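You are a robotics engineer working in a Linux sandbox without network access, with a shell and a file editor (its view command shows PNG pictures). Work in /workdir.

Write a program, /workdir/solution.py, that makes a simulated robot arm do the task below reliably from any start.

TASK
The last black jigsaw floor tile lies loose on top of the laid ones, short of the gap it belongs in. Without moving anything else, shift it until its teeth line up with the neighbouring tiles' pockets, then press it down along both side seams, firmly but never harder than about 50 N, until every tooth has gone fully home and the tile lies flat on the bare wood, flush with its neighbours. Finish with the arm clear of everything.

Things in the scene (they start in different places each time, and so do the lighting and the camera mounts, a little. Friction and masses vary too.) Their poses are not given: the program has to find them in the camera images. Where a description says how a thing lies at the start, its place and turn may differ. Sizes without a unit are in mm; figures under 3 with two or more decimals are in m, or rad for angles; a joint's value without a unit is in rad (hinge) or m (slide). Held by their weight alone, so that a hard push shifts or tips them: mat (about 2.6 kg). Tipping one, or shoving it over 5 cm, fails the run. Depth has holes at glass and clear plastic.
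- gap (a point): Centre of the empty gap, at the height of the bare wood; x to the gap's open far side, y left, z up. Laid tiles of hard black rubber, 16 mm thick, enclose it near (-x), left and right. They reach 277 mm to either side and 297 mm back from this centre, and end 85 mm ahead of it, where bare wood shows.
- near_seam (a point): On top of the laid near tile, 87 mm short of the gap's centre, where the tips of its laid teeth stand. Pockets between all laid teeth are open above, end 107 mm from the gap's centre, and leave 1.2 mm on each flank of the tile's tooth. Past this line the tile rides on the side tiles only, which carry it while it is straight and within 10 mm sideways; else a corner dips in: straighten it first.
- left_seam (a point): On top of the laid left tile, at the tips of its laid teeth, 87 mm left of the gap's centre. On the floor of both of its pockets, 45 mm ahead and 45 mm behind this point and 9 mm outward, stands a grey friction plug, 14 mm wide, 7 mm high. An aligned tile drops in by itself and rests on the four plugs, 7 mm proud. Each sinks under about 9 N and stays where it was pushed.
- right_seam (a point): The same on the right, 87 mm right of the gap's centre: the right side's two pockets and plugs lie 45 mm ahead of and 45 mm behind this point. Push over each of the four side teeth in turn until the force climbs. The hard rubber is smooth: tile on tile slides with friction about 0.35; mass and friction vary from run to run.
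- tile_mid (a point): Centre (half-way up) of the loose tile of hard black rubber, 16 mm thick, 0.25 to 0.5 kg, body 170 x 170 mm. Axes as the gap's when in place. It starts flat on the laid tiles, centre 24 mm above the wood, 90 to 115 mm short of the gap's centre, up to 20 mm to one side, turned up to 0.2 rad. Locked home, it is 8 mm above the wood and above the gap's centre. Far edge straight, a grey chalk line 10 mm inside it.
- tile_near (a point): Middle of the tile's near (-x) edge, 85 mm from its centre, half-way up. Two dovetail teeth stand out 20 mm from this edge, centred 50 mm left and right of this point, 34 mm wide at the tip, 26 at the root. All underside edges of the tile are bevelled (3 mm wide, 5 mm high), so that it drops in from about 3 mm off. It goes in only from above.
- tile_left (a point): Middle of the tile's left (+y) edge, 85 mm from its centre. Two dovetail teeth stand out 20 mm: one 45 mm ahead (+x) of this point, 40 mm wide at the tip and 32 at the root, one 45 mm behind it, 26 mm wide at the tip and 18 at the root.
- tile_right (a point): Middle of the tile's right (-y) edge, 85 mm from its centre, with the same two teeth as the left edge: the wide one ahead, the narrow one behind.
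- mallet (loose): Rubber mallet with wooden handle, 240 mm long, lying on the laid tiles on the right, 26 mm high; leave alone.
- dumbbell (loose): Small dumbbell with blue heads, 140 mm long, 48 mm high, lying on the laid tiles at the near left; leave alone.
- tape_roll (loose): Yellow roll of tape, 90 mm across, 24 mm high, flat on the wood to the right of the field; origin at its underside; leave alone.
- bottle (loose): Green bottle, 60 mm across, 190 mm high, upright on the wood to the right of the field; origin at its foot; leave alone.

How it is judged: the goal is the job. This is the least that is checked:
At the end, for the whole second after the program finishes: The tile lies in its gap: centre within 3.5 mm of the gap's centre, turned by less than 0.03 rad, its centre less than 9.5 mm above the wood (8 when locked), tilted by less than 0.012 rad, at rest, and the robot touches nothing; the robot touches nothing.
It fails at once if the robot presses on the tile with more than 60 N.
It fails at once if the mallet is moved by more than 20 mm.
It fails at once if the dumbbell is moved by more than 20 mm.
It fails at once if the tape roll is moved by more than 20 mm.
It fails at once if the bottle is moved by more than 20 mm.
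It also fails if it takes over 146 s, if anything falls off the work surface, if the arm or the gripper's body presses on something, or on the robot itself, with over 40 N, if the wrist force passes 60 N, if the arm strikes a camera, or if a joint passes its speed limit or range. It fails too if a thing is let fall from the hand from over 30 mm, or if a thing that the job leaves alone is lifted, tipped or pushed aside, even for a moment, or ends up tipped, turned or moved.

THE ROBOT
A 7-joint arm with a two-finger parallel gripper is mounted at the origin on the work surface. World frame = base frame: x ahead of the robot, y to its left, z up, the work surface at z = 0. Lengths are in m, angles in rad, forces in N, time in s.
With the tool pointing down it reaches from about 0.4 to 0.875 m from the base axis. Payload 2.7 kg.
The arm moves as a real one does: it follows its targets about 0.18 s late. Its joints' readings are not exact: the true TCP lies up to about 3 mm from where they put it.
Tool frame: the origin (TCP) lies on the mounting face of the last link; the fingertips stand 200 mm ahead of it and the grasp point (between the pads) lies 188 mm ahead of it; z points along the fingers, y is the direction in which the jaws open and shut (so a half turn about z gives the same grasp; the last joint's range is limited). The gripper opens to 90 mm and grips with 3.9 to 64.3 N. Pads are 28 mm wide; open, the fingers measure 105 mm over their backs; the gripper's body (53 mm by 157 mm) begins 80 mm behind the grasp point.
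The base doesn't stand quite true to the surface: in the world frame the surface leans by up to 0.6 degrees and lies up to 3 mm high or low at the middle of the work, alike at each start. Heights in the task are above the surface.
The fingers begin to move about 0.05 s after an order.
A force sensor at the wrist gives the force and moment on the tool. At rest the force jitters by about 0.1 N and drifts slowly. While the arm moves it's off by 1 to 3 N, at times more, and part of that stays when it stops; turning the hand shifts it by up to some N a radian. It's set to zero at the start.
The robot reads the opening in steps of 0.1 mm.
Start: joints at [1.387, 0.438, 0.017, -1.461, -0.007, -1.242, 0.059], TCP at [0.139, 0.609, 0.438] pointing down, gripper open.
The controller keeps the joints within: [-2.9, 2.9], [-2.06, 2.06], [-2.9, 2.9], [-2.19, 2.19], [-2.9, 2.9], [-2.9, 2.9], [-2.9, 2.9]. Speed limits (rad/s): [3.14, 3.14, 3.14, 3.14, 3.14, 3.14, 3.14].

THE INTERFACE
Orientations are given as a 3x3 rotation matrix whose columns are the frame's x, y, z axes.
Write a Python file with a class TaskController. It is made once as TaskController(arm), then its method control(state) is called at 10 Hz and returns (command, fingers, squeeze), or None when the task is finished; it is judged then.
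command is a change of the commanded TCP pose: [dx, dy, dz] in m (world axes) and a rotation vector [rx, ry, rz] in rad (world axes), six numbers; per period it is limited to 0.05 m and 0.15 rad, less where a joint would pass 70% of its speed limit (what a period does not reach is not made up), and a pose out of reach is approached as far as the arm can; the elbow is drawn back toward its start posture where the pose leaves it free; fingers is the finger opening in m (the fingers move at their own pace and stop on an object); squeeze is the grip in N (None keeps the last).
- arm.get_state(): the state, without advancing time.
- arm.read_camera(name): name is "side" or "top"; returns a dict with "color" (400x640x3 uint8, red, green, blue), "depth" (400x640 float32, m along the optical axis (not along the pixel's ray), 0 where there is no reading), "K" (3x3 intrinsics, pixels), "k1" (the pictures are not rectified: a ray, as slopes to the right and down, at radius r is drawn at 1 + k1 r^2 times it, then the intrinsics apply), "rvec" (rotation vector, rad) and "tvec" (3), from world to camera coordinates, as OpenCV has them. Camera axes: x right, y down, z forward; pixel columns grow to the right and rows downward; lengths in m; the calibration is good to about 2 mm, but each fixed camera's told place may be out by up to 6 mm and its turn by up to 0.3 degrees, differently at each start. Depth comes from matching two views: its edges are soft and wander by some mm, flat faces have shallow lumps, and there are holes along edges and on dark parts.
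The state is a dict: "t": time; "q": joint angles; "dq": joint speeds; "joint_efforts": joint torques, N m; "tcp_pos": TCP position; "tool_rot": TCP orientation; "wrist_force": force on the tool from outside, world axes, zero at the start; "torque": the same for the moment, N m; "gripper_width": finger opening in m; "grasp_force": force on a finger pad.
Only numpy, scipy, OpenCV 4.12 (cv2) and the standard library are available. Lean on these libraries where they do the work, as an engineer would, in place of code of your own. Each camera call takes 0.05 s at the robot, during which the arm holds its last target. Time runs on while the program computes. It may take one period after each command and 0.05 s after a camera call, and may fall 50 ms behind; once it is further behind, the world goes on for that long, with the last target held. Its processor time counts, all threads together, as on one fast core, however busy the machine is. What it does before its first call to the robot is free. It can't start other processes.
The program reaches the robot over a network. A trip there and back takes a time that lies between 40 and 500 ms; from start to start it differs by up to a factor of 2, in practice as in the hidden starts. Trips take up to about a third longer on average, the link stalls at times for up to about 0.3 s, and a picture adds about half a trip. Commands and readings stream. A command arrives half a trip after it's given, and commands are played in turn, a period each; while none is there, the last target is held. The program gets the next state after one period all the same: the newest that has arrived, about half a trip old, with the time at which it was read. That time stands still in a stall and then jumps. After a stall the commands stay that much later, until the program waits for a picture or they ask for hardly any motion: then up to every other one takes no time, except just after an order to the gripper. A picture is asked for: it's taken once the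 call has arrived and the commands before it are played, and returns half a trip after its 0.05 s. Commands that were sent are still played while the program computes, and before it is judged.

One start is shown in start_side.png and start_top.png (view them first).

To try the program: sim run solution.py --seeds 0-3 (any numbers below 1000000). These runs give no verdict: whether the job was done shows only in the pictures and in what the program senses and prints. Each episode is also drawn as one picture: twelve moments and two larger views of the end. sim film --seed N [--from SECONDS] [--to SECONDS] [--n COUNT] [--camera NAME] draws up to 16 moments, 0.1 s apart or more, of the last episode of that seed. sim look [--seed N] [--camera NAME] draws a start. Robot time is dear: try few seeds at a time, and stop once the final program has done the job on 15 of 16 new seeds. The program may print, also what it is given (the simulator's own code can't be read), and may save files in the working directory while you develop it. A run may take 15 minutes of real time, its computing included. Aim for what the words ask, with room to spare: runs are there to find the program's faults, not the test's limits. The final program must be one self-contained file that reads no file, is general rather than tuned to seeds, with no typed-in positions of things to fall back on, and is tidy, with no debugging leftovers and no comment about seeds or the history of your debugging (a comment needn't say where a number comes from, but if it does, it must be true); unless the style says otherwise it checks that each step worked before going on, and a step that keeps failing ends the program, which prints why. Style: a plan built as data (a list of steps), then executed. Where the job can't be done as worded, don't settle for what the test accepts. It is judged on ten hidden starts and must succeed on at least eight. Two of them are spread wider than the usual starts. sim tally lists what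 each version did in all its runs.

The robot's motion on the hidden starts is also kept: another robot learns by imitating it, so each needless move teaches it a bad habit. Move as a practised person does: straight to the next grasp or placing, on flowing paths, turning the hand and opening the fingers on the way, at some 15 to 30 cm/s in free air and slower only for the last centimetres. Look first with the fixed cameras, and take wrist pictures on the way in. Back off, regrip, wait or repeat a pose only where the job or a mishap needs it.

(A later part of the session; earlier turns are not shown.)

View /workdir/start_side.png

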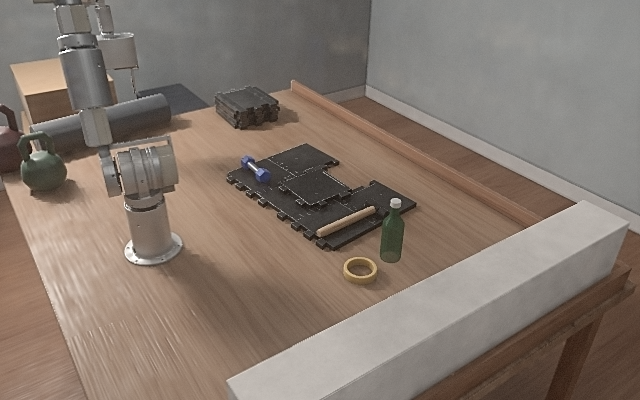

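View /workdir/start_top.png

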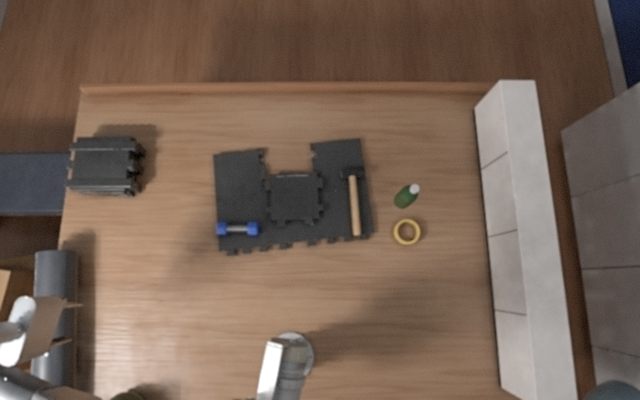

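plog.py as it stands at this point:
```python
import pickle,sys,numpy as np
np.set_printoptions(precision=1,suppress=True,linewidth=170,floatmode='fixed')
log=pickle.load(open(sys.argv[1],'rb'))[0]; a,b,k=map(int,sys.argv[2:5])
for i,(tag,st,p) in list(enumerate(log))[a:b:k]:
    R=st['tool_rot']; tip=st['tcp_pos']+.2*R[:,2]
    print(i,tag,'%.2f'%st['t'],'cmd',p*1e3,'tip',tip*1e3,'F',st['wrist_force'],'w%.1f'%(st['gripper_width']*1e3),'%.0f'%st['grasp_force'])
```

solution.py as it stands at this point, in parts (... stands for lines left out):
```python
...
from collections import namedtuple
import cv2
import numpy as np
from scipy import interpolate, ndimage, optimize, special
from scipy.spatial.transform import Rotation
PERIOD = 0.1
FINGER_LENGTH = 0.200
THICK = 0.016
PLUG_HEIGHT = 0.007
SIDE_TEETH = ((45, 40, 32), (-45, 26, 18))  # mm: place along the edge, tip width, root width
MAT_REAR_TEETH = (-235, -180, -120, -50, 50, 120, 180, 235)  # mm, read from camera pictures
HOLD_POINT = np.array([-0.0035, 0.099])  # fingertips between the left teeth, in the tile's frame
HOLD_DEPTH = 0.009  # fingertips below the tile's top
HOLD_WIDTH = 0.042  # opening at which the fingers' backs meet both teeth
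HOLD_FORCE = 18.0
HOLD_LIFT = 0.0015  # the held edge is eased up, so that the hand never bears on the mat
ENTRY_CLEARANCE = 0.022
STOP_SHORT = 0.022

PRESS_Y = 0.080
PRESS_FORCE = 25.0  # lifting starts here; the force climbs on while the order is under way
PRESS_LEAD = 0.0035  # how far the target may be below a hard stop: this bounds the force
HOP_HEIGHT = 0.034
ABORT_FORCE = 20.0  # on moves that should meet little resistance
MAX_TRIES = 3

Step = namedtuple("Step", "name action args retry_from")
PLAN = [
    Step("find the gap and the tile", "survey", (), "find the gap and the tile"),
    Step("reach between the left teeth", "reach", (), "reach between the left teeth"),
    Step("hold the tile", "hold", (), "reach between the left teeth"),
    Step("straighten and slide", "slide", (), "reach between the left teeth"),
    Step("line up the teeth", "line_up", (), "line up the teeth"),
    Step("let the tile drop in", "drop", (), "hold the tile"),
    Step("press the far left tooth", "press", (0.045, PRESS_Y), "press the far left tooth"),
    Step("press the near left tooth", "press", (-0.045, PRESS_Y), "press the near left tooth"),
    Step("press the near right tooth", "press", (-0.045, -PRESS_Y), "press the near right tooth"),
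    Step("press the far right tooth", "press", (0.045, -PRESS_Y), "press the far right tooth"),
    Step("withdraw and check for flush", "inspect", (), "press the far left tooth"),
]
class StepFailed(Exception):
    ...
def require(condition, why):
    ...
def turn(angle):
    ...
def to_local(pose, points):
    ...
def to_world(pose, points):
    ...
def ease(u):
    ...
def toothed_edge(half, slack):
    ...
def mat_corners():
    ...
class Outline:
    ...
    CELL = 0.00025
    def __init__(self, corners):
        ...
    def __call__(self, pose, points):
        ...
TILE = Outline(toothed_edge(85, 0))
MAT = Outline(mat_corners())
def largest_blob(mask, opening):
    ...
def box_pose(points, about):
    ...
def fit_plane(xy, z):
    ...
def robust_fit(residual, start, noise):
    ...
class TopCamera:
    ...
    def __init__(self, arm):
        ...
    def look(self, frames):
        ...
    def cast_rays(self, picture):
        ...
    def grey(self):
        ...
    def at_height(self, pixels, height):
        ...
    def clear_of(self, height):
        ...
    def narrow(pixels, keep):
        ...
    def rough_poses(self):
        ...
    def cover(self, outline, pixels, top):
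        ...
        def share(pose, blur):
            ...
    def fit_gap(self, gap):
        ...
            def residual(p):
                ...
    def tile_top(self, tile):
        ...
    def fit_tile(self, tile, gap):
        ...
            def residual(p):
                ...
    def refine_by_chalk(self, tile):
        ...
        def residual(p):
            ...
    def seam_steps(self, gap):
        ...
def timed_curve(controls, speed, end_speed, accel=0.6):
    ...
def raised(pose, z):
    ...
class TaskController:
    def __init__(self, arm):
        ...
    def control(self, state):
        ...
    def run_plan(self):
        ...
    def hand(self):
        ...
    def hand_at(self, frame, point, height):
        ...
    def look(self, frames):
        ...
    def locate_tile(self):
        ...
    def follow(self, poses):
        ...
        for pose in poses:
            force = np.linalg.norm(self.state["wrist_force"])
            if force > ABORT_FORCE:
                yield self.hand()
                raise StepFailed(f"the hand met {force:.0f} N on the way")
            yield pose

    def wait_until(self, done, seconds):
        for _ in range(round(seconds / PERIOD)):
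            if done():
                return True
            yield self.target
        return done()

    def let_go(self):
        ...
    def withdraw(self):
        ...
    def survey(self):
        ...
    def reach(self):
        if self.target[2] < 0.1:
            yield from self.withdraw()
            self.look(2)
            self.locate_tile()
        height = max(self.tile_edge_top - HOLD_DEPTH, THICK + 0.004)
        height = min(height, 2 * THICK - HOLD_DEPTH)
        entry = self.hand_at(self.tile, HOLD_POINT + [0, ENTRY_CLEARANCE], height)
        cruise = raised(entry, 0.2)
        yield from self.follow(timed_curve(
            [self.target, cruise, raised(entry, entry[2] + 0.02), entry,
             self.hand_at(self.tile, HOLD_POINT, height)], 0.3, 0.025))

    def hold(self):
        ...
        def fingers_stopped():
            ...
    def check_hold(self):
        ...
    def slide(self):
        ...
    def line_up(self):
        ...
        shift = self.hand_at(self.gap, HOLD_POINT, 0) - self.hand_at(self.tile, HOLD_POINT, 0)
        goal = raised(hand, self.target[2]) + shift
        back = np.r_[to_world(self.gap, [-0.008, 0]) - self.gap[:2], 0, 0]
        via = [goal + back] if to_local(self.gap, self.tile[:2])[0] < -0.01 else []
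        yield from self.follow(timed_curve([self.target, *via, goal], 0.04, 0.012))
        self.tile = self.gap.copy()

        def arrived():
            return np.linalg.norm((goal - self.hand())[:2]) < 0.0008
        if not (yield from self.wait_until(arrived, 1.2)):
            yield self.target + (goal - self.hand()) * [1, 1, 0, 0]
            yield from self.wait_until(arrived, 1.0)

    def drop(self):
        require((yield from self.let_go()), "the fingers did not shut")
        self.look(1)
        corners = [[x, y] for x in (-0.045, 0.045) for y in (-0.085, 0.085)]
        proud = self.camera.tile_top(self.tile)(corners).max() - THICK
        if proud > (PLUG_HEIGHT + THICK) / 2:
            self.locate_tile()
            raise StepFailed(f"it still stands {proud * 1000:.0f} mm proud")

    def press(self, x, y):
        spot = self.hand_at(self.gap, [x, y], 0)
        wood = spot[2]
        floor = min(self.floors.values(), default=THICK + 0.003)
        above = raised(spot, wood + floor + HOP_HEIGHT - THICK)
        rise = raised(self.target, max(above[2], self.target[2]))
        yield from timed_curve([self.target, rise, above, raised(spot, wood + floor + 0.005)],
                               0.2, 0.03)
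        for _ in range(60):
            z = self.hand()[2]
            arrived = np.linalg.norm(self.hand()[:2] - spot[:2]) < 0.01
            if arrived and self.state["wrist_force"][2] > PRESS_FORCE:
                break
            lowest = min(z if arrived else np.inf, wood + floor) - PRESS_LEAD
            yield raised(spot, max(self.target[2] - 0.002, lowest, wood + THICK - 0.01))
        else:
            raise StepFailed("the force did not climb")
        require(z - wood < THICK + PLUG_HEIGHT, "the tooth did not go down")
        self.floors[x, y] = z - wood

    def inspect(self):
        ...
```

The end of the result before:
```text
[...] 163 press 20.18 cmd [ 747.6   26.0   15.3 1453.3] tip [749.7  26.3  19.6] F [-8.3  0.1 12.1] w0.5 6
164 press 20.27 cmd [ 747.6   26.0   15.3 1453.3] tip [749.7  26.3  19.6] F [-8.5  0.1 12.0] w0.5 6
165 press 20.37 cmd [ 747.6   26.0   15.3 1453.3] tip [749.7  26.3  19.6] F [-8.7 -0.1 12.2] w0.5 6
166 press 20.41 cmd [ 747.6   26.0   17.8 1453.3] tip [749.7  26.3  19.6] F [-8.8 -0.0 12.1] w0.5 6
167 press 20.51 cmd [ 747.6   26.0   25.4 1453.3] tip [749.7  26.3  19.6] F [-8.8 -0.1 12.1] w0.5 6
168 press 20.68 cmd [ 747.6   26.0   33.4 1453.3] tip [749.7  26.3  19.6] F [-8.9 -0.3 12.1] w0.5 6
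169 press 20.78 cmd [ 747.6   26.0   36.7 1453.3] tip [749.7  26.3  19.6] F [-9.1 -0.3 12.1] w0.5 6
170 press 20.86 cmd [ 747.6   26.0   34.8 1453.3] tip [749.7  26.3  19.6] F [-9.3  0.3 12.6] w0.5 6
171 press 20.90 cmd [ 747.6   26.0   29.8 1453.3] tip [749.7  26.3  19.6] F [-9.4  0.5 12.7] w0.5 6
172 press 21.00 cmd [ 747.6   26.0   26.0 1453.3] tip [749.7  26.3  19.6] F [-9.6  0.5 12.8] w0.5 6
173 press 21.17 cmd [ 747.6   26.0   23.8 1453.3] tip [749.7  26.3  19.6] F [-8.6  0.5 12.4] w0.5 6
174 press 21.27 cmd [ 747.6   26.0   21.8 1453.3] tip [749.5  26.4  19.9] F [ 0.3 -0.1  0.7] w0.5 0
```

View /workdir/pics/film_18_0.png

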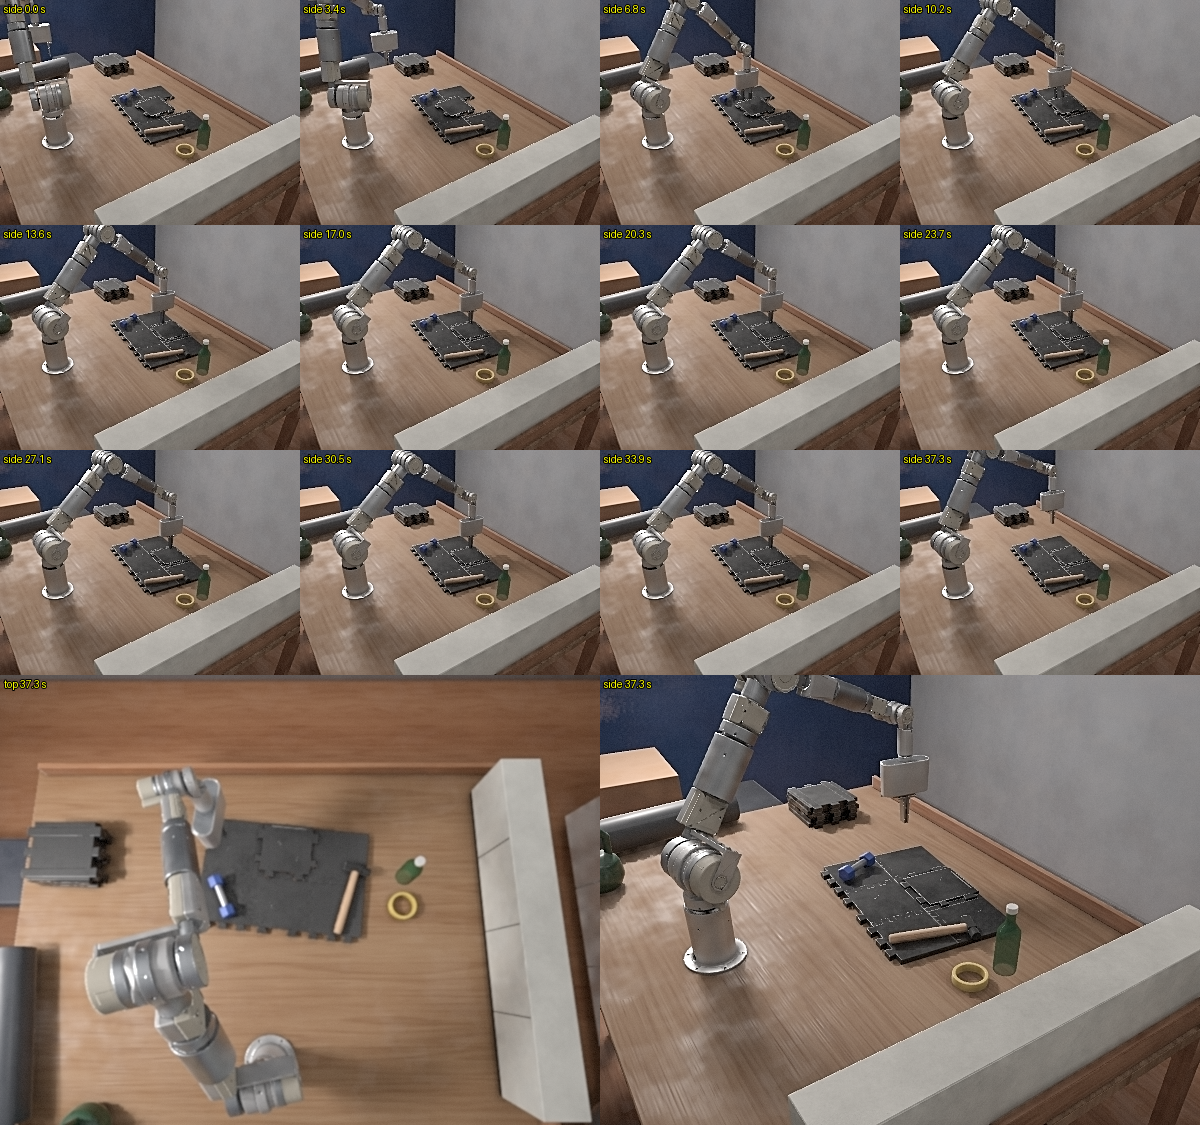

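```bash
cd /workdir; python3 - <<'E'
import re
s=open('solution.py').read()
s=s.replace('''PRESS_FORCE = 25.0  # lifting starts here; the force climbs on while the order is under way
PRESS_LEAD = 0.0035  # how far the target may be below a hard stop: this bounds the force
''','''PRESS_FORCE = 22.0  # lifting is ordered here; the force climbs on until the order arrives
SHOULDER_STIFFNESS = 1400.0  # N m/rad; sets how far below a stop the target must lie for a force
''')
a=s.index('        for _ in range(60):'); b=s.index('        require(z - wood <')
s=s[:a]+'''        give = (spot[:2] @ spot[:2]) / SHOULDER_STIFFNESS
        for tick in range(60):
            z = self.hand()[2]
            arrived = np.linalg.norm(self.hand()[:2] - spot[:2]) < 0.01
            if arrived and self.state["wrist_force"][2] > PRESS_FORCE:
                break
            force = min(26 + 0.5 * max(tick - 20, 0), 42)
            lowest = min(z if arrived else np.inf, wood + floor) - force * give
            yield raised(spot, max(self.target[2] - 0.0015, lowest))
        else:
            raise StepFailed("the force did not climb")
'''+s[b:]
a=s.index('\n        def arrived():'); b=s.index('        corners = [[x, y]')
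s=s[:a]+'''        yield from self.pause(0.3)

    def drop(self):
        self.opening = 0.0
        yield from self.pause(0.4)
        self.look(1)
        require(self.state["gripper_width"] < HOLD_WIDTH - 0.01, "the fingers did not shut")
'''+s[b:]
s=s.replace('''    def wait_until(''','''    def pause(self, seconds):
        yield from [self.target] * round(seconds / PERIOD)

    def wait_until(''')
s=s.replace('''        cruise = raised(entry, 0.2)
        yield from self.follow(timed_curve(
            [self.target, cruise, raised(entry, entry[2] + 0.02), entry,
             self.hand_at(self.tile, HOLD_POINT, height)], 0.3, 0.025))
''','''        cruise = raised(0.8 * entry + 0.2 * self.target, 0.17)
        yield from self.follow(timed_curve(
            [self.target, cruise, raised(entry, entry[2] + 0.09), raised(entry, entry[2] + 0.02),
             entry, self.hand_at(self.tile, HOLD_POINT, height)], 0.3, 0.02))
''')
open('solution.py','w').write(s)
E
cat solution.py devtail.py > dev.py; sim run dev.py --seeds 1-1; python3 plog.py $(ls -t data/r*.pkl|head -1) 25 400 1
```

```text
seed 1: ran (35.48 s, 0.35 s of it while the program computed)
  peaks (forces smoothed over 0.04 s; joint_speed as a share of its limit): {'wrist_N': 42.23, 'joint_speed': 0.26}
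  printed:
          tile rel [-106.9   -3.5] -31.4 top 32.5
      1.2 survey 
      5.1 reach 
      6.2 hold w 43.5 gf 18.2 z 23.6
    Could not straighten and slide: the hand met 23 N on the way.
          tile rel [-108.9   -2.3] 5.6 top 30.9
     12.5 reach 
     13.7 hold w 43.5 gf 18.0 z 23.5
     15.5 slide 
          tile rel [-24.7   0.4] 30.4 top 34.1
     18.6 line_up off [5.7 0.8] err [ 7.   0.4 -0.9 -4.2] F [-0.4  0.4 -2.3]
     19.7 drop tops [22.2 23.2 22.2 23.3]
     22.5 press floor 16.94
     25.8 press floor 15.52
     28.8 press floor 16.35
     31.3 press floor 16.17
     34.0 inspect steps [ 2.7  0.4 -0.8  0.2]
    The tile is home and flush.
    data/r56727.pkl
seed 1 drawn, picture: /workdir/pics/film_19_1.png
1 run
25 reach 3.89 cmd [ 515.8   78.0  106.0 1639.4] tip [398.8 245.3 179.6] F [-0.7 -0.1 -0.1] w0.5 0
26 reach 3.99 cmd [ 520.8   71.0   91.6 1643.2] tip [414.4 221.1 173.9] F [-1.3  0.6 -0.2] w0.5 0
27 reach 4.04 cmd [ 522.1   69.1   77.1 1644.3] tip [421.5 208.6 170.4] F [0.3 1.4 0.1] w0.5 0
28 reach 4.14 cmd [ 522.1   69.1   59.3 1644.3] tip [436.1 184.2 163.6] F [0.7 0.9 0.7] w0.5 0
29 reach 4.33 cmd [ 522.1   69.1   44.3 1644.3] tip [465.5 143.0 152.0] F [ 0.7 -0.0  0.3] w0.5 0
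30 reach 4.41 cmd [ 522.1   69.1   34.0 1644.3] tip [477.6 125.3 145.6] F [-0.3  0.6  1.8] w0.5 0
31 reach 4.51 cmd [ 522.3   66.5   28.1 1644.3] tip [491.3 103.8 135.6] F [0.3 0.9 0.9] w0.5 0
32 reach 4.58 cmd [ 522.7   60.4   25.1 1644.3] tip [499.6  90.7 127.4] F [ 1.5 -0.7  1.4] w0.5 0
33 reach 4.67 cmd [ 523.1   55.4   24.1 1644.3] tip [509.2  76.4 113.5] F [ 1.1 -1.5 -0.4] w0.5 0
34 reach 4.77 cmd [ 523.4   51.6   23.8 1644.3] tip [515.4  68.9 100.5] F [ 0.5 -1.1  0.2] w0.5 0
35 reach 4.91 cmd [ 523.6   48.8   23.6 1644.3] tip [524.3  67.5  79.9] F [0.6 0.0 0.0] w0.5 0
36 reach 5.01 cmd [ 523.7   47.2   23.6 1644.3] tip [525.2  67.1  63.8] F [-0.3 -0.0  0.4] w0.5 0
37 hold 5.12 cmd [ 523.7   47.2   23.6 1644.3] tip [524.5  67.1  48.5] F [ 0.1  0.0 -0.3] w0.5 0
38 hold 5.22 cmd [ 523.7   47.2   23.6 1644.3] tip [523.6  67.3  37.5] F [ 0.4  1.4 -0.1] w0.5 0
39 hold 5.33 cmd [ 523.7   47.2   23.6 1644.3] tip [523.2  64.7  31.0] F [-0.5  0.4  0.2] w0.5 0
40 hold 5.37 cmd [ 523.7   47.2   23.6 1644.3] tip [523.2  63.0  29.2] F [-0.1  0.1 -0.3] w0.5 0
41 hold 5.43 cmd [ 523.7   47.2   23.6 1644.3] tip [523.2  59.9  27.2] F [ 0.2 -0.0 -0.7] w0.5 0
42 hold 5.53 cmd [ 523.7   47.2   23.6 1644.3] tip [523.4  55.7  25.7] F [0.5 0.2 0.2] w0.5 0
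43 hold 5.59 cmd [ 523.7   47.2   23.6 1644.3] tip [523.4  53.8  25.3] F [ 0.2  0.7 -0.2] w0.5 0
44 hold 5.69 cmd [ 523.7   47.2   23.6 1644.3] tip [523.7  50.5  24.8] F [-0.1  0.1 -0.2] w0.5 0
45 hold 5.91 cmd [ 523.7   47.2   23.6 1644.3] tip [523.6  47.9  24.1] F [-0.1  0.4 -0.1] w21.2 0
46 hold 6.01 cmd [ 523.7   47.2   23.6 1644.3] tip [523.7  47.8  23.8] F [0.6 0.2 0.5] w33.3 0
47 hold 6.12 cmd [ 523.7   47.2   23.6 1644.3] tip [524.0  47.8  23.7] F [-0.3  0.6  5.1] w43.5 18
48 slide 6.20 cmd [ 523.6   47.3   23.7 1645.3] tip [524.0  47.7  23.6] F [-2.0  0.9  8.9] w43.5 18
49 slide 6.29 cmd [ 523.3   47.6   23.8 1648.2] tip [524.0  47.7  23.5] F [-2.7  1.5 15.1] w43.5 18
50 slide 6.42 cmd [ 524.1   47.7   23.4 1645.5] tip [524.1  47.7  23.4] F [-5.1  1.9 22.0] w43.5 19
51 reach 6.52 cmd [ 524.1   47.7   23.4 1645.5] tip [524.1  47.7  23.5] F [-3.9  1.6 18.7] w43.5 19
52 reach 6.62 cmd [ 524.1   47.7   23.4 1645.5] tip [524.1  47.7  23.5] F [-3.6  1.6 18.7] w43.5 19
53 reach 6.72 cmd [ 524.1   47.7   23.4 1645.5] tip [524.0  47.7  23.5] F [-3.4  1.5 18.4] w43.5 19
54 reach 6.82 cmd [ 524.1   47.7   23.4 1645.5] tip [524.0  47.7  23.5] F [-3.1  1.6 18.0] w43.5 19
55 reach 6.92 cmd [ 524.1   47.7   23.4 1645.5] tip [524.0  47.7  23.5] F [-2.3  1.5 17.0] w43.5 18
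56 reach 7.03 cmd [ 524.1   47.7   23.4 1645.5] tip [524.0  47.7  23.5] F [-0.6  0.9 15.0] w43.5 18
57 reach 7.11 cmd [ 524.1   47.7   23.4 1645.5] tip [524.0  47.7  23.5] F [-2.1  1.0 17.6] w43.5 18
58 reach 7.21 cmd [ 524.1   47.7   23.4 1645.5] tip [524.0  47.7  23.4] F [-4.4  0.9 21.2] w43.5 19
59 reach 7.32 cmd [ 524.1   47.7   23.4 1645.5] tip [523.7  48.0  22.7] F [ 0.4 -0.0  1.2] w39.1 0
60 reach 7.38 cmd [ 524.1   47.7   23.4 1645.5] tip [523.0  48.2  22.3] F [-0.2  0.3  0.5] w32.9 0
61 reach 7.47 cmd [ 524.1   47.7   26.2 1645.5] tip [522.7  48.0  22.0] F [0.0 0.0 0.3] w22.2 0
62 reach 7.61 cmd [ 524.2   47.9   34.7 1645.6] tip [522.9  47.9  22.1] F [-0.0  0.2 -0.2] w5.2 0
63 reach 7.71 cmd [ 524.7   48.7   48.7 1645.8] tip [523.7  48.0  23.0] F [0.4 0.2 0.2] w0.6 0
64 reach 7.81 cmd [ 526.2   51.0   68.2 1646.5] tip [524.2  48.1  23.8] F [0.2 0.3 0.4] w0.5 0
65 reach 7.92 cmd [ 529.8   56.5   92.6 1648.1] tip [523.9  48.1  24.0] F [ 0.1 -0.0  0.2] w0.5 0
66 reach 8.03 cmd [ 536.0   65.9  115.3 1650.9] tip [523.8  48.1  24.1] F [0.2 0.2 0.1] w0.5 0
67 reach 8.12 cmd [ 544.1   78.2  133.0 1654.6] tip [523.9  48.1  24.3] F [0.4 0.1 0.2] w0.5 0
68 reach 8.22 cmd [ 554.2   93.5  146.4 1659.1] tip [524.2  48.1  24.7] F [ 0.3  0.4 -0.4] w0.5 0
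69 reach 8.29 cmd [ 566.3  112.0  155.4 1664.6] tip [524.9  48.2  26.1] F [-0.3  0.4  0.2] w0.5 0
70 reach 8.42 cmd [ 576.8  128.1  159.5 1669.4] tip [521.6  47.7  33.0] F [-0.0  0.2  0.2] w0.5 0
71 reach 8.52 cmd [ 584.5  139.8  160.9 1672.8] tip [521.1  47.7  45.1] F [-0.7  0.5 -0.6] w0.5 0
72 reach 8.58 cmd [ 589.2  146.8  161.2 1674.9] tip [522.8  48.4  56.6] F [ 0.3  0.9 -1.0] w0.5 0
73 reach 8.68 cmd [ 590.7  149.2  161.2 1675.6] tip [525.9  51.6  77.4] F [ 0.1  0.1 -1.2] w0.5 0
74 reach 8.78 cmd [ 588.8  147.1  161.5 1675.8] tip [531.2  57.2 100.0] F [ 0.7 -0.7 -0.3] w0.5 0
75 reach 10.62 cmd [ 583.1  141.1  162.2 1676.2] tip [590.8 149.6 162.1] F [0.1 0.1 0.1] w0.5 0
76 reach 10.72 cmd [ 573.5  130.9  163.0 1676.9] tip [590.8 149.6 162.1] F [0.1 0.1 0.0] w0.5 0
77 reach 10.80 cmd [ 560.0  116.7  163.1 1677.9] tip [590.8 149.6 162.1] F [0.0 0.1 0.1] w0.5 0
78 reach 10.93 cmd [ 544.4  100.1  160.8 1679.1] tip [590.8 149.6 162.1] F [0.0 0.1 0.1] w0.5 0
79 reach 11.03 cmd [ 532.5   87.5  155.3 1680.0] tip [590.8 149.6 162.1] F [0.1 0.2 0.2] w0.5 0
80 reach 11.12 cmd [ 525.4   80.0  147.3 1680.5] tip [590.8 149.6 162.1] F [0.1 0.1 0.2] w0.5 0
81 reach 11.22 cmd [ 521.9   76.3  136.9 1680.8] tip [590.8 149.6 162.1] F [0.2 0.2 0.3] w0.5 0
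82 reach 11.29 cmd [ 518.8   73.0  121.0 1681.0] tip [590.3 149.4 161.8] F [0.9 0.6 0.5] w0.5 0
83 reach 11.39 cmd [ 516.3   70.3   99.3 1681.2] tip [583.8 146.6 160.5] F [ 1.0  0.3 -0.9] w0.5 0
84 reach 11.53 cmd [ 515.5   69.5   75.0 1681.3] tip [570.8 135.6 161.4] F [ 0.6 -0.4 -0.6] w0.5 0
85 reach 11.57 cmd [ 515.5   69.5   56.0 1681.3] tip [565.9 130.0 161.8] F [0.1 0.2 0.0] w0.5 0
86 reach 11.66 cmd [ 515.5   69.5   41.7 1681.3] tip [554.0 115.5 161.4] F [-0.5 -1.1  0.2] w0.5 0
87 reach 11.80 cmd [ 515.5   69.5   32.2 1681.3] tip [536.5  96.4 156.0] F [0.2 0.5 0.4] w0.5 0
88 reach 11.90 cmd [ 515.9   66.4   26.6 1681.3] tip [528.4  87.7 148.8] F [-0.4  0.5  1.6] w0.5 0
89 reach 12.00 cmd [ 516.5   60.5   23.9 1681.3] tip [524.1  81.8 139.9] F [ 0.9 -0.8 -0.4] w0.5 0
90 reach 12.10 cmd [ 517.1   55.6   23.0 1681.3] tip [521.7  77.6 127.6] F [ 1.6  1.0 -0.7] w0.5 0
91 reach 12.20 cmd [ 517.5   52.0   22.7 1681.3] tip [519.5  74.8 108.3] F [-0.1  0.9  1.5] w0.5 0
92 reach 12.29 cmd [ 517.8   49.2   22.5 1681.3] tip [518.1  72.6  88.2] F [ 0.5 -0.1  0.2] w0.5 0
93 reach 12.39 cmd [ 517.9   47.7   22.5 1681.3] tip [517.2  70.7  68.4] F [ 0.8 -0.4 -0.2] w0.5 0
94 hold 12.52 cmd [ 517.9   47.7   22.5 1681.3] tip [516.9  68.9  49.5] F [-0.5  0.4  1.5] w0.5 0
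95 hold 12.59 cmd [ 517.9   47.7   22.5 1681.3] tip [516.7  68.0  41.4] F [ 0.6  1.2 -0.1] w0.5 0
96 hold 12.69 cmd [ 517.9   47.7   22.5 1681.3] tip [516.7  66.2  33.7] F [-0.3  0.5  0.5] w0.5 0
97 hold 12.83 cmd [ 517.9   47.7   22.5 1681.3] tip [516.9  61.3  27.2] F [ 0.5  0.3 -0.0] w0.5 0
98 hold 12.91 cmd [ 517.9   47.7   22.5 1681.3] tip [517.2  58.0  25.6] F [0.8 0.2 0.0] w0.5 0
99 hold 13.01 cmd [ 517.9   47.7   22.5 1681.3] tip [517.6  54.0  24.5] F [ 0.2 -0.6  0.6] w0.5 0
100 hold 13.12 cmd [ 517.9   47.7   22.5 1681.3] tip [517.9  50.7  23.9] F [0.2 0.6 0.3] w0.5 0
101 hold 13.22 cmd [ 517.9   47.7   22.5 1681.3] tip [518.0  48.8  23.7] F [ 0.5 -0.1  0.5] w5.3 0
102 hold 13.32 cmd [ 517.9   47.7   22.5 1681.3] tip [518.1  48.2  23.6] F [0.3 0.5 0.1] w16.4 0
103 hold 13.42 cmd [ 517.9   47.7   22.5 1681.3] tip [518.0  48.1  23.5] F [0.2 0.3 0.1] w28.2 0
104 hold 13.49 cmd [ 517.9   47.7   22.5 1681.3] tip [518.3  48.2  23.5] F [0.9 0.4 0.2] w37.3 0
105 hold 13.58 cmd [ 517.9   47.7   22.5 1681.3] tip [518.3  48.2  23.5] F [ 0.7 -0.0 -0.1] w43.5 18
106 slide 13.68 cmd [ 518.0   47.7   22.6 1681.1] tip [518.3  48.3  23.5] F [0.9 0.1 0.0] w43.5 18
107 slide 13.76 cmd [ 518.0   48.0   22.7 1680.6] tip [518.3  48.2  23.5] F [0.8 0.1 0.1] w43.5 18
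108 slide 13.86 cmd [ 518.0   48.3   22.9 1679.8] tip [518.3  48.3  23.5] F [0.9 0.2 0.0] w43.5 18
109 slide 14.03 cmd [ 518.1   48.7   23.1 1678.9] tip [518.3  48.2  23.5] F [0.9 0.3 0.0] w43.5 18
110 slide 14.13 cmd [ 518.1   49.1   23.4 1678.0] tip [518.3  48.1  23.5] F [ 0.7 -0.0  0.8] w43.5 18
111 slide 14.23 cmd [ 519.6   49.6   23.6 1677.1] tip [518.3  48.1  23.5] F [0.2 0.2 2.1] w43.5 18
112 slide 14.32 cmd [ 523.7   50.3   23.8 1676.3] tip [518.3  48.1  23.5] F [0.0 0.3 2.4] w43.5 18
113 slide 14.42 cmd [ 529.9   51.2   23.9 1675.8] tip [518.3  48.1  23.5] F [0.3 0.1 2.0] w43.5 18
114 slide 14.42 cmd [ 537.8   52.1   23.9 1675.6] tip [518.3  48.1  23.5] F [0.3 0.1 2.0] w43.5 18
115 slide 14.50 cmd [ 546.8   53.0   23.9 1675.6] tip [518.4  48.1  23.5] F [0.6 0.2 1.8] w43.5 18
116 slide 14.71 cmd [ 556.5   54.1   23.8 1675.6] tip [518.4  48.2  23.5] F [1.4 0.3 1.4] w43.5 18
117 slide 14.78 cmd [ 566.5   55.1   23.8 1675.6] tip [518.4  48.2  23.5] F [1.5 0.2 1.5] w43.5 18
118 slide 14.88 cmd [ 576.2   56.1   23.7 1675.6] tip [518.2  48.1  23.5] F [2.1 0.5 1.2] w43.5 18
119 slide 15.03 cmd [ 585.2   57.1   23.7 1675.6] tip [518.3  48.3  23.5] F [-1.9 -0.3  1.9] w43.5 18
120 slide 15.09 cmd [ 593.0   57.9   23.6 1675.6] tip [520.5  48.7  23.5] F [-2.1 -0.7  0.7] w43.5 18
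121 slide 15.19 cmd [ 599.2   58.6   23.6 1675.6] tip [527.2  51.2  23.7] F [-1.0 -0.4 -3.2] w43.5 18
122 slide 15.29 cmd [ 603.3   59.0   23.6 1675.6] tip [534.2  53.7  23.9] F [-0.9  0.4 -2.7] w43.5 18
123 slide 15.39 cmd [ 604.7   59.1   23.6 1675.6] tip [540.3  55.3  24.1] F [-0.6 -0.1 -1.9] w43.5 18
124 line_up 15.53 cmd [ 604.7   59.1   23.6 1675.6] tip [553.4  56.4  24.4] F [-1.0  0.7 -2.3] w43.5 18
125 line_up 15.59 cmd [ 607.0   59.4   23.5 1672.2] tip [559.3  56.6  24.5] F [-1.3  0.3 -2.6] w43.5 18
126 line_up 17.41 cmd [ 610.5   59.8   23.5 1666.9] tip [604.8  59.6  24.6] F [-0.8 -0.0 -2.4] w43.5 18
127 line_up 17.46 cmd [ 614.1   60.2   23.5 1661.9] tip [604.8  59.6  24.6] F [-0.5  0.1 -2.0] w43.5 18
128 line_up 17.56 cmd [ 617.7   60.6   23.5 1657.3] tip [604.7  59.6  24.2] F [-0.5  0.5 -2.4] w43.5 18
129 line_up 17.67 cmd [ 621.3   61.0   23.4 1653.0] tip [604.7  59.6  24.1] F [-0.6  0.5 -2.3] w43.5 18
130 line_up 17.77 cmd [ 624.8   61.4   23.4 1649.4] tip [604.7  59.6  24.1] F [-0.6  0.5 -2.3] w43.5 18
131 line_up 17.92 cmd [ 627.5   61.7   23.4 1647.2] tip [604.7  59.6  24.1] F [-0.5  0.6 -2.3] w43.5 18
132 line_up 18.01 cmd [ 629.6   61.9   23.4 1645.9] tip [605.6  59.7  24.2] F [-1.1  0.2 -2.4] w43.5 18
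133 line_up 18.11 cmd [ 631.2   62.1   23.4 1645.3] tip [608.1  59.8  24.3] F [-0.3 -0.0 -2.3] w43.5 18
134 line_up 18.21 cmd [ 632.3   62.2   23.4 1645.2] tip [611.5  60.4  24.3] F [-0.3  0.1 -2.2] w43.5 18
135 line_up 18.31 cmd [ 632.3   62.2   23.4 1645.2] tip [615.0  60.9  24.3] F [-0.3  0.3 -2.7] w43.5 18
136 line_up 18.41 cmd [ 632.3   62.2   23.4 1645.2] tip [618.6  61.2  24.3] F [-0.1 -0.3 -2.3] w43.5 18
137 line_up 18.51 cmd [ 632.3   62.2   23.4 1645.2] tip [622.1  61.5  24.3] F [-1.0  0.3 -2.2] w43.5 18
138 drop 18.61 cmd [ 632.3   62.2   23.4 1645.2] tip [625.3  61.8  24.3] F [-0.4  0.4 -2.3] w43.5 18
139 drop 18.70 cmd [ 632.3   62.2   23.4 1645.2] tip [627.7  62.1  24.3] F [-0.3 -0.2 -2.1] w43.5 18
140 drop 18.78 cmd [ 632.3   62.2   23.4 1645.2] tip [629.5  62.3  24.3] F [-0.6  0.3 -2.0] w43.5 18
141 drop 18.88 cmd [ 632.3   62.2   23.4 1645.2] tip [631.5  62.3  24.5] F [-0.4 -1.0 -2.3] w43.5 18
142 press 18.99 cmd [ 632.6   62.1   26.2 1645.4] tip [631.9  62.2  24.3] F [-0.5 -0.8 -2.4] w43.5 18
143 press 19.78 cmd [ 636.7   61.0   32.1 1647.9] tip [633.0  62.9  24.4] F [ 0.1 -0.3  0.1] w1.1 0
144 press 19.99 cmd [ 647.2   58.1   35.9 1654.2] tip [633.0  62.7  24.4] F [ 0.0 -0.2 -0.0] w0.5 0
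145 press 20.09 cmd [ 660.0   54.6   36.6 1662.0] tip [633.0  62.7  24.4] F [ 0.1 -0.1 -0.1] w0.5 0
146 press 20.21 cmd [ 669.6   51.9   35.6 1667.8] tip [633.0  62.7  24.4] F [ 0.0 -0.2 -0.0] w0.5 0
147 press 20.32 cmd [ 676.5   50.0   33.3 1672.0] tip [633.0  62.7  24.4] F [-0.0 -0.1 -0.0] w0.5 0
148 press 20.42 cmd [ 680.7   48.9   29.8 1674.5] tip [633.0  62.6  24.4] F [ 0.3  0.1 -0.2] w0.5 0
149 press 20.49 cmd [ 682.3   48.4   26.0 1675.5] tip [631.4  61.8  24.4] F [-0.3 -0.1 -0.8] w0.5 0
150 press 20.59 cmd [ 682.5   48.4   23.6 1675.6] tip [633.0  61.1  27.1] F [-0.8 -0.6 -0.5] w0.5 0
151 press 20.71 cmd [ 682.5   48.4   22.1 1675.6] tip [644.9  59.2  36.1] F [0.4 0.3 1.1] w0.5 0
152 press 20.79 cmd [ 682.5   48.4   20.6 1675.6] tip [656.2  56.8  40.6] F [0.2 0.4 1.5] w0.5 0
153 press 20.89 cmd [ 682.5   48.4   19.1 1675.6] tip [666.2  53.9  40.4] F [ 0.3 -1.4 -0.0] w0.5 0
154 press 20.97 cmd [ 682.5   48.4   17.6 1675.6] tip [669.3  52.5  38.6] F [ 0.0 -0.0  0.0] w0.5 0
155 press 21.07 cmd [ 682.5   48.4   16.1 1675.6] tip [673.4  51.1  35.9] F [-0.1 -0.3  0.4] w0.5 0
156 press 21.13 cmd [ 682.5   48.4   14.6 1675.6] tip [676.8  50.4  33.9] F [ 0.0  0.6 -0.3] w0.5 0
157 press 21.21 cmd [ 682.5   48.4   13.1 1675.6] tip [679.6  49.6  31.2] F [ 0.2  0.3 -0.4] w0.5 0
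158 press 21.35 cmd [ 682.5   48.4   11.6 1675.6] tip [680.6  48.8  26.2] F [-0.1  0.3 -0.1] w0.5 0
159 press 21.45 cmd [ 682.5   48.4   10.1 1675.6] tip [680.6  48.7  24.1] F [ 0.2 -0.0  0.3] w0.5 0
160 press 21.57 cmd [ 682.5   48.4    9.9 1675.6] tip [682.0  48.8  22.5] F [-0.0  0.1  0.3] w0.5 0
161 press 21.63 cmd [ 682.5   48.4    9.9 1675.6] tip [682.5  48.9  21.8] F [0.4 0.0 0.2] w0.5 0
162 press 21.73 cmd [ 682.5   48.4    9.9 1675.6] tip [682.6  48.9  21.4] F [-2.7  0.6  9.7] w0.5 5
163 press 21.82 cmd [ 682.5   48.4    9.9 1675.6] tip [682.9  49.0  20.9] F [-3.7  0.8 10.8] w0.5 5
164 press 21.93 cmd [ 682.5   48.4    9.9 1675.6] tip [683.4  49.1  19.9] F [-3.9  0.7 10.9] w0.5 5
165 press 22.10 cmd [ 682.5   48.4    9.2 1675.6] tip [684.3  49.1  17.9] F [-3.4  1.1 12.1] w0.5 6
166 press 22.21 cmd [ 682.5   48.4    8.2 1675.6] tip [684.4  49.2  16.9] F [-5.3  1.3 16.5] w0.5 8
167 press 22.31 cmd [ 682.5   48.4    7.9 1675.6] tip [684.5  49.2  16.6] F [-6.8  1.4 21.0] w0.5 10
168 press 22.41 cmd [ 682.5   48.4    7.9 1675.6] tip [684.5  49.2  16.6] F [-7.5  1.5 21.6] w0.5 11
169 press 22.50 cmd [ 682.4   48.4   10.5 1675.6] tip [684.5  49.2  16.6] F [-8.0  1.5 22.1] w0.5 11
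170 press 22.60 cmd [ 680.6   48.2   18.1 1675.6] tip [684.5  49.2  16.6] F [-8.3  1.5 22.5] w0.5 11
171 press 22.67 cmd [ 674.0   47.5   26.4 1675.6] tip [684.5  49.2  16.5] F [-8.5  1.4 22.7] w0.5 11
172 press 22.77 cmd [ 661.8   46.2   32.3 1675.6] tip [684.5  49.2  16.5] F [-8.8  1.5 23.0] w0.5 11
173 press 22.88 cmd [ 643.9   44.3   34.9 1675.6] tip [684.5  49.2  16.5] F [-9.0  1.5 23.2] w0.5 11
174 press 22.98 cmd [ 627.8   42.6   34.9 1675.6] tip [684.5  49.2  16.4] F [-9.9  1.9 28.5] w0.5 14
175 press 23.10 cmd [ 615.7   41.3   34.0 1675.6] tip [684.5  49.2  16.4] F [-11.5   1.9  29.7] w0.5 14
176 press 23.18 cmd [ 606.6   40.4   32.4 1675.6] tip [684.5  49.2  16.4] F [-11.8   1.8  30.0] w0.5 15
177 press 23.28 cmd [ 600.0   39.7   30.3 1675.6] tip [684.5  49.2  16.4] F [-12.0   2.0  30.2] w0.5 15
178 press 23.38 cmd [ 595.6   39.2   27.5 1675.6] tip [684.1  49.2  17.1] F [2.6 0.9 1.7] w0.5 1
179 press 23.52 cmd [ 593.4   39.0   24.3 1675.6] tip [675.4  48.2  22.7] F [ 1.1  0.0 -0.8] w0.5 0
180 press 23.62 cmd [ 593.0   39.0   22.1 1675.6] tip [661.5  46.9  28.2] F [ 0.6 -0.4  0.5] w0.5 0
181 press 23.66 cmd [ 593.0   39.0   20.6 1675.6] tip [655.3  46.8  29.9] F [-0.5  0.2  0.5] w0.5 0
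182 press 23.76 cmd [ 593.0   39.0   19.1 1675.6] tip [639.7  45.0  32.3] F [0.2 0.1 0.5] w0.5 0
183 press 23.91 cmd [ 593.0   39.0   17.6 1675.6] tip [619.6  42.5  32.3] F [-0.5  0.2  0.1] w0.5 0
184 press 23.98 cmd [ 593.0   39.0   16.1 1675.6] tip [612.1  41.7  31.4] F [0.8 1.4 0.5] w0.5 0
185 press 24.06 cmd [ 593.0   39.0   14.6 1675.6] tip [605.8  40.8  30.4] F [-0.1  0.4 -0.4] w0.5 0
186 press 24.20 cmd [ 593.0   39.0   13.1 1675.6] tip [597.7  39.6  27.9] F [-0.2  0.0  0.9] w0.5 0
187 press 24.30 cmd [ 593.0   39.0   11.6 1675.6] tip [594.8  39.5  25.5] F [ 0.3 -0.1  0.1] w0.5 0
188 press 24.42 cmd [ 593.0   39.0   10.5 1675.6] tip [594.0  39.6  24.2] F [ 0.1  0.3 -0.1] w0.5 0
189 press 24.49 cmd [ 593.0   39.0   10.5 1675.6] tip [594.2  39.7  23.9] F [ 0.5  0.4 -0.1] w0.5 0
190 press 24.59 cmd [ 593.0   39.0   10.5 1675.6] tip [594.6  39.7  23.6] F [ 0.1  0.2 -0.1] w0.5 0
191 press 24.71 cmd [ 593.0   39.0   10.5 1675.6] tip [594.7  39.7  22.1] F [0.3 0.8 0.1] w0.5 0
192 press 24.81 cmd [ 593.0   39.0   10.5 1675.6] tip [594.6  39.8  20.3] F [-0.3  1.3  7.5] w0.5 4
193 press 24.89 cmd [ 593.0   39.0   10.5 1675.6] tip [594.6  39.9  19.0] F [-1.2  1.1  7.7] w0.5 4
194 press 25.01 cmd [ 593.0   39.0   10.5 1675.6] tip [594.6  40.0  17.2] F [-0.9  1.2  7.8] w0.5 4
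195 press 25.11 cmd [ 593.0   39.0    9.4 1675.6] tip [594.5  40.1  16.0] F [-2.1  1.7 11.4] w0.5 6
196 press 25.22 cmd [ 593.0   39.0    9.2 1675.6] tip [594.5  40.1  15.7] F [-3.1  2.3 16.8] w0.5 8
197 press 25.32 cmd [ 593.0   39.0    9.2 1675.6] tip [594.5  40.1  15.7] F [-3.5  2.2 16.8] w0.5 8
198 press 25.40 cmd [ 593.0   39.0    9.2 1675.6] tip [594.5  40.1  15.7] F [-4.2  2.1 16.9] w0.5 8
199 press 25.49 cmd [ 593.0   39.0    9.2 1675.6] tip [594.5  40.1  15.8] F [-3.6  2.0 16.0] w0.5 8
200 press 25.56 cmd [ 593.0   39.0    9.2 1675.6] tip [594.5  40.1  15.8] F [-3.3  2.0 15.7] w0.5 8
201 press 25.66 cmd [ 593.0   39.0    9.2 1675.6] tip [594.5  40.1  15.8] F [-4.1  2.0 16.0] w0.5 8
202 press 25.68 cmd [ 593.0   39.0    9.1 1675.6] tip [594.5  40.1  15.7] F [-4.0  2.0 16.2] w0.5 8
203 press 25.78 cmd [ 593.1   38.7   11.7 1675.6] tip [594.5  40.1  15.6] F [-4.7  2.7 23.6] w0.5 12
204 press 25.94 cmd [ 593.5   34.8   18.3 1675.6] tip [594.5  40.1  15.6] F [-5.7  3.0 25.4] w0.5 13
205 press 25.99 cmd [ 594.6   24.3   24.5 1675.6] tip [594.5  40.1  15.6] F [-5.6  2.9 25.3] w0.5 13
206 press 26.08 cmd [ 596.4    7.4   28.8 1675.6] tip [594.5  40.1  15.6] F [-5.4  3.0 25.3] w0.5 13
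207 press 26.27 cmd [ 598.3  -11.2   31.0 1675.6] tip [594.5  40.1  15.6] F [-5.4  2.9 25.4] w0.5 13
208 press 26.39 cmd [ 600.3  -29.9   31.8 1675.6] tip [594.5  40.1  15.6] F [-5.3  3.0 25.3] w0.5 13
209 press 26.49 cmd [ 602.3  -48.6   31.9 1675.6] tip [594.5  40.1  15.6] F [-5.1  3.1 25.2] w0.5 13
210 press 26.59 cmd [ 604.2  -67.3   31.5 1675.6] tip [594.5  40.1  15.6] F [-5.1  3.6 25.1] w0.5 13
211 press 26.70 cmd [ 605.9  -83.7   30.6 1675.6] tip [594.4  40.0  15.8] F [0.7 5.3 8.5] w0.5 4
212 press 26.80 cmd [ 607.2  -95.9   29.3 1675.6] tip [591.5  33.8  17.1] F [-0.6  0.7  0.3] w0.5 0
213 press 26.80 cmd [ 608.2 -105.1   27.8 1675.6] tip [591.5  33.8  17.1] F [-0.6  0.7  0.3] w0.5 0
214 press 27.00 cmd [ 608.9 -111.9   26.0 1675.6] tip [595.0   1.4  26.5] F [0.2 0.7 1.4] w0.5 0
215 press 27.10 cmd [ 609.4 -116.7   23.8 1675.6] tip [598.3 -18.8  29.9] F [-0.5 -0.4  0.2] w0.5 0
216 press 27.22 cmd [ 609.7 -119.6   21.1 1675.6] tip [601.0 -39.2  32.7] F [ 0.5 -0.8  0.8] w0.5 0
217 press 27.32 cmd [ 609.8 -120.2   18.9 1675.6] tip [602.7 -50.9  34.6] F [0.1 0.5 0.8] w0.5 0
218 press 27.37 cmd [ 609.8 -120.2   17.4 1675.6] tip [604.0 -58.0  35.6] F [-0.3  0.3  0.8] w0.5 0
219 press 27.47 cmd [ 609.8 -120.2   15.9 1675.6] tip [606.0 -73.9  35.4] F [-0.1  0.0 -0.7] w0.5 0
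220 press 27.53 cmd [ 609.8 -120.2   14.4 1675.6] tip [606.6 -84.3  34.1] F [ 0.9 -0.7  0.9] w0.5 0
221 press 27.63 cmd [ 609.8 -120.2   12.9 1675.6] tip [607.2 -97.4  31.7] F [ 0.6 -0.4 -0.6] w0.5 0
222 press 27.77 cmd [ 609.8 -120.2   11.4 1675.6] tip [ 607.7 -110.6   28.5] F [-0.3 -0.5  0.4] w0.5 0
223 press 27.88 cmd [ 609.8 -120.2    9.9 1675.6] tip [ 608.1 -115.3   26.1] F [ 0.1 -0.0 -0.3] w0.5 0
224 press 27.98 cmd [ 609.8 -120.2    8.4 1675.6] tip [ 607.9 -117.8   23.5] F [ 0.2 -0.0  0.1] w0.5 0
225 press 28.02 cmd [ 609.8 -120.2    6.9 1675.6] tip [ 607.7 -118.4   22.4] F [0.0 0.3 0.3] w0.5 0
226 press 28.12 cmd [ 609.8 -120.2    6.8 1675.6] tip [ 608.4 -119.2   20.3] F [-1.4  1.6  6.7] w0.5 3
227 press 28.28 cmd [ 609.8 -120.2    6.8 1675.6] tip [ 608.6 -119.4   19.0] F [-4.3  1.6 12.3] w0.5 6
228 press 28.40 cmd [ 609.8 -120.2    6.8 1675.6] tip [ 608.6 -119.5   18.3] F [-6.6  2.1 17.4] w0.5 9
229 press 28.50 cmd [ 609.8 -120.2    6.8 1675.6] tip [ 608.7 -119.7   17.4] F [-7.6  3.1 20.3] w0.5 10
230 press 28.59 cmd [ 609.8 -120.2    6.8 1675.6] tip [ 609.0 -119.7   16.5] F [-8.4  3.5 20.8] w0.5 10
231 press 28.68 cmd [ 609.8 -120.2    6.8 1675.6] tip [ 609.3 -119.7   15.5] F [-8.5  4.3 21.4] w0.5 11
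232 press 28.76 cmd [ 609.9 -120.2    9.3 1675.6] tip [ 609.4 -119.7   14.8] F [-9.5  5.4 27.9] w0.5 14
233 press 28.92 cmd [ 612.1 -119.9   16.7 1675.6] tip [ 609.5 -119.8   14.6] F [-12.6   6.4  37.2] w0.5 19
234 press 29.02 cmd [ 619.0 -119.2   24.1 1675.6] tip [ 609.5 -119.8   14.6] F [-13.2   6.6  38.2] w0.5 19
235 press 29.10 cmd [ 632.0 -117.8   29.3 1675.6] tip [ 609.5 -119.8   14.6] F [-13.5   6.7  38.3] w0.5 19
236 press 29.18 cmd [ 649.9 -115.9   31.4 1675.6] tip [ 609.5 -119.8   14.6] F [-13.6   6.8  38.5] w0.5 19
237 press 29.25 cmd [ 665.5 -114.3   31.2 1675.6] tip [ 609.5 -119.7   14.6] F [-14.6   5.4  38.9] w0.5 20
238 press 29.39 cmd [ 677.3 -113.1   30.3 1675.6] tip [ 609.5 -119.7   14.6] F [-14.8   5.3  39.0] w0.5 19
239 press 29.49 cmd [ 686.1 -112.1   28.7 1675.6] tip [ 609.5 -119.7   14.6] F [-15.1   5.2  39.0] w0.5 20
240 press 29.54 cmd [ 692.5 -111.5   26.6 1675.6] tip [ 609.5 -119.7   14.6] F [-12.7   4.1  31.2] w0.5 16
241 press 29.64 cmd [ 696.8 -111.0   23.8 1675.6] tip [ 613.0 -119.5   16.4] F [ 0.9 -0.1 -0.3] w0.5 0
242 press 29.79 cmd [ 699.0 -110.8   20.6 1675.6] tip [ 627.3 -118.7   26.9] F [-1.0  0.3  0.1] w0.5 0
243 press 29.88 cmd [ 699.3 -110.7   18.5 1675.6] tip [ 639.7 -118.4   30.8] F [-0.1  0.6  1.1] w0.5 0
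244 press 29.98 cmd [ 699.3 -110.7   17.0 1675.6] tip [ 655.4 -117.8   32.5] F [0.7 0.8 0.1] w0.5 0
245 press 30.12 cmd [ 699.3 -110.7   15.5 1675.6] tip [ 673.9 -116.7   31.9] F [0.0 0.3 0.3] w0.5 0
246 press 30.18 cmd [ 699.3 -110.7   14.0 1675.6] tip [ 680.6 -116.2   31.0] F [-0.1  0.8  0.0] w0.5 0
247 press 30.28 cmd [ 699.3 -110.7   12.5 1675.6] tip [ 688.1 -115.5   29.1] F [0.4 0.1 0.3] w0.5 0
248 press 30.42 cmd [ 699.3 -110.7   11.0 1675.6] tip [ 694.8 -113.1   25.7] F [ 1.0  0.5 -0.2] w0.5 0
249 press 30.52 cmd [ 699.3 -110.7    9.5 1675.6] tip [ 697.6 -111.7   22.8] F [ 0.3 -0.0 -0.0] w0.5 0
250 press 30.62 cmd [ 699.3 -110.7    8.0 1675.6] tip [ 698.1 -110.8   20.3] F [0.4 0.0 0.6] w0.5 0
251 press 30.69 cmd [ 699.3 -110.7    6.5 1675.6] tip [ 697.9 -110.5   18.9] F [-0.1  0.4  0.3] w0.5 0
252 press 30.69 cmd [ 699.3 -110.7    5.0 1675.6] tip [ 697.9 -110.5   18.9] F [-0.1  0.4  0.3] w0.5 0
253 press 30.78 cmd [ 699.3 -110.7    4.1 1675.6] tip [ 697.7 -110.3   17.6] F [-0.8  0.2  0.4] w0.5 0
254 press 31.01 cmd [ 699.3 -110.7    4.1 1675.6] tip [ 699.6 -110.1   15.0] F [-2.3  0.9  7.8] w0.5 4
255 press 31.07 cmd [ 699.3 -110.7    4.1 1675.6] tip [ 699.6 -110.1   14.9] F [-2.7  1.1  9.9] w0.5 5
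256 press 31.18 cmd [ 699.3 -110.7    4.1 1675.6] tip [ 699.6 -110.1   14.6] F [-5.3  1.6 14.2] w0.5 7
257 inspect 31.32 cmd [ 699.3 -110.7    7.0 1675.6] tip [ 699.7 -110.1   14.1] F [-8.3  2.6 23.9] w0.5 12
258 inspect 31.36 cmd [ 699.2 -110.4   15.6 1675.6] tip [ 699.7 -110.1   14.1] F [-8.8  2.7 25.9] w0.5 13
259 inspect 31.45 cmd [ 698.5 -108.8   29.8 1675.6] tip [ 699.7 -110.1   14.0] F [-11.4   3.4  31.9] w0.5 16
260 inspect 31.59 cmd [ 696.8 -104.4   49.3 1675.6] tip [ 699.7 -110.1   14.0] F [-13.7   4.2  36.9] w0.5 18
261 inspect 31.69 cmd [ 693.0  -94.8   72.2 1675.6] tip [ 699.7 -110.1   14.0] F [-14.3   4.1  37.6] w0.5 19
262 inspect 31.78 cmd [ 687.2  -80.2   93.2 1675.6] tip [ 699.7 -110.1   14.0] F [-14.6   4.1  37.8] w0.5 19
263 inspect 31.87 cmd [ 679.7  -61.1  111.3 1675.6] tip [ 699.7 -110.1   14.0] F [-15.1   3.9  38.0] w0.5 19
264 inspect 31.95 cmd [ 671.1  -39.4  125.5 1675.6] tip [ 699.7 -110.1   14.0] F [-15.5   3.8  38.1] w0.5 19
265 inspect 32.09 cmd [ 661.9  -16.1  136.4 1675.6] tip [ 699.7 -110.1   14.1] F [-12.8   2.0  27.8] w0.5 14
266 inspect 32.19 cmd [ 652.4    8.2  144.7 1675.6] tip [ 699.9 -109.8   14.6] F [ 0.2 -0.4 -0.5] w0.5 0
267 inspect 32.32 cmd [ 642.6   33.0  150.8 1675.6] tip [ 696.3 -107.6   24.8] F [-0.2  0.1 -1.6] w0.5 0
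268 inspect 32.37 cmd [ 632.7   58.1  155.2 1675.6] tip [ 695.1 -106.2   33.9] F [ 0.0  0.6 -1.0] w0.5 0
269 inspect 32.43 cmd [ 622.7   83.5  158.2 1675.6] tip [ 694.3 -102.5   49.1] F [-0.2  0.7 -1.7] w0.5 0
270 inspect 32.53 cmd [ 613.3  107.3  160.0 1675.6] tip [693.4 -92.7  74.1] F [ 0.2 -1.1 -0.7] w0.5 0
271 inspect 32.70 cmd [ 605.9  125.9  160.8 1675.6] tip [687.3 -64.1 109.8] F [ 0.2 -0.3  0.4] w0.5 0
272 inspect 32.82 cmd [ 600.7  139.2  161.1 1675.6] tip [677.7 -38.3 127.1] F [ 0.5  0.6 -0.2] w0.5 0
273 inspect 32.91 cmd [ 597.5  147.2  161.2 1675.6] tip [669.5 -16.5 137.6] F [0.5 1.2 2.4] w0.5 0
274 inspect 33.01 cmd [ 596.5  149.9  161.2 1675.6] tip [660.0   8.0 146.5] F [-2.0  1.4  2.2] w0.5 0
275 inspect 33.11 cmd [ 596.5  149.9  161.2 1675.6] tip [650.1  32.8 153.1] F [-0.8 -0.1 -0.1] w0.5 0
```

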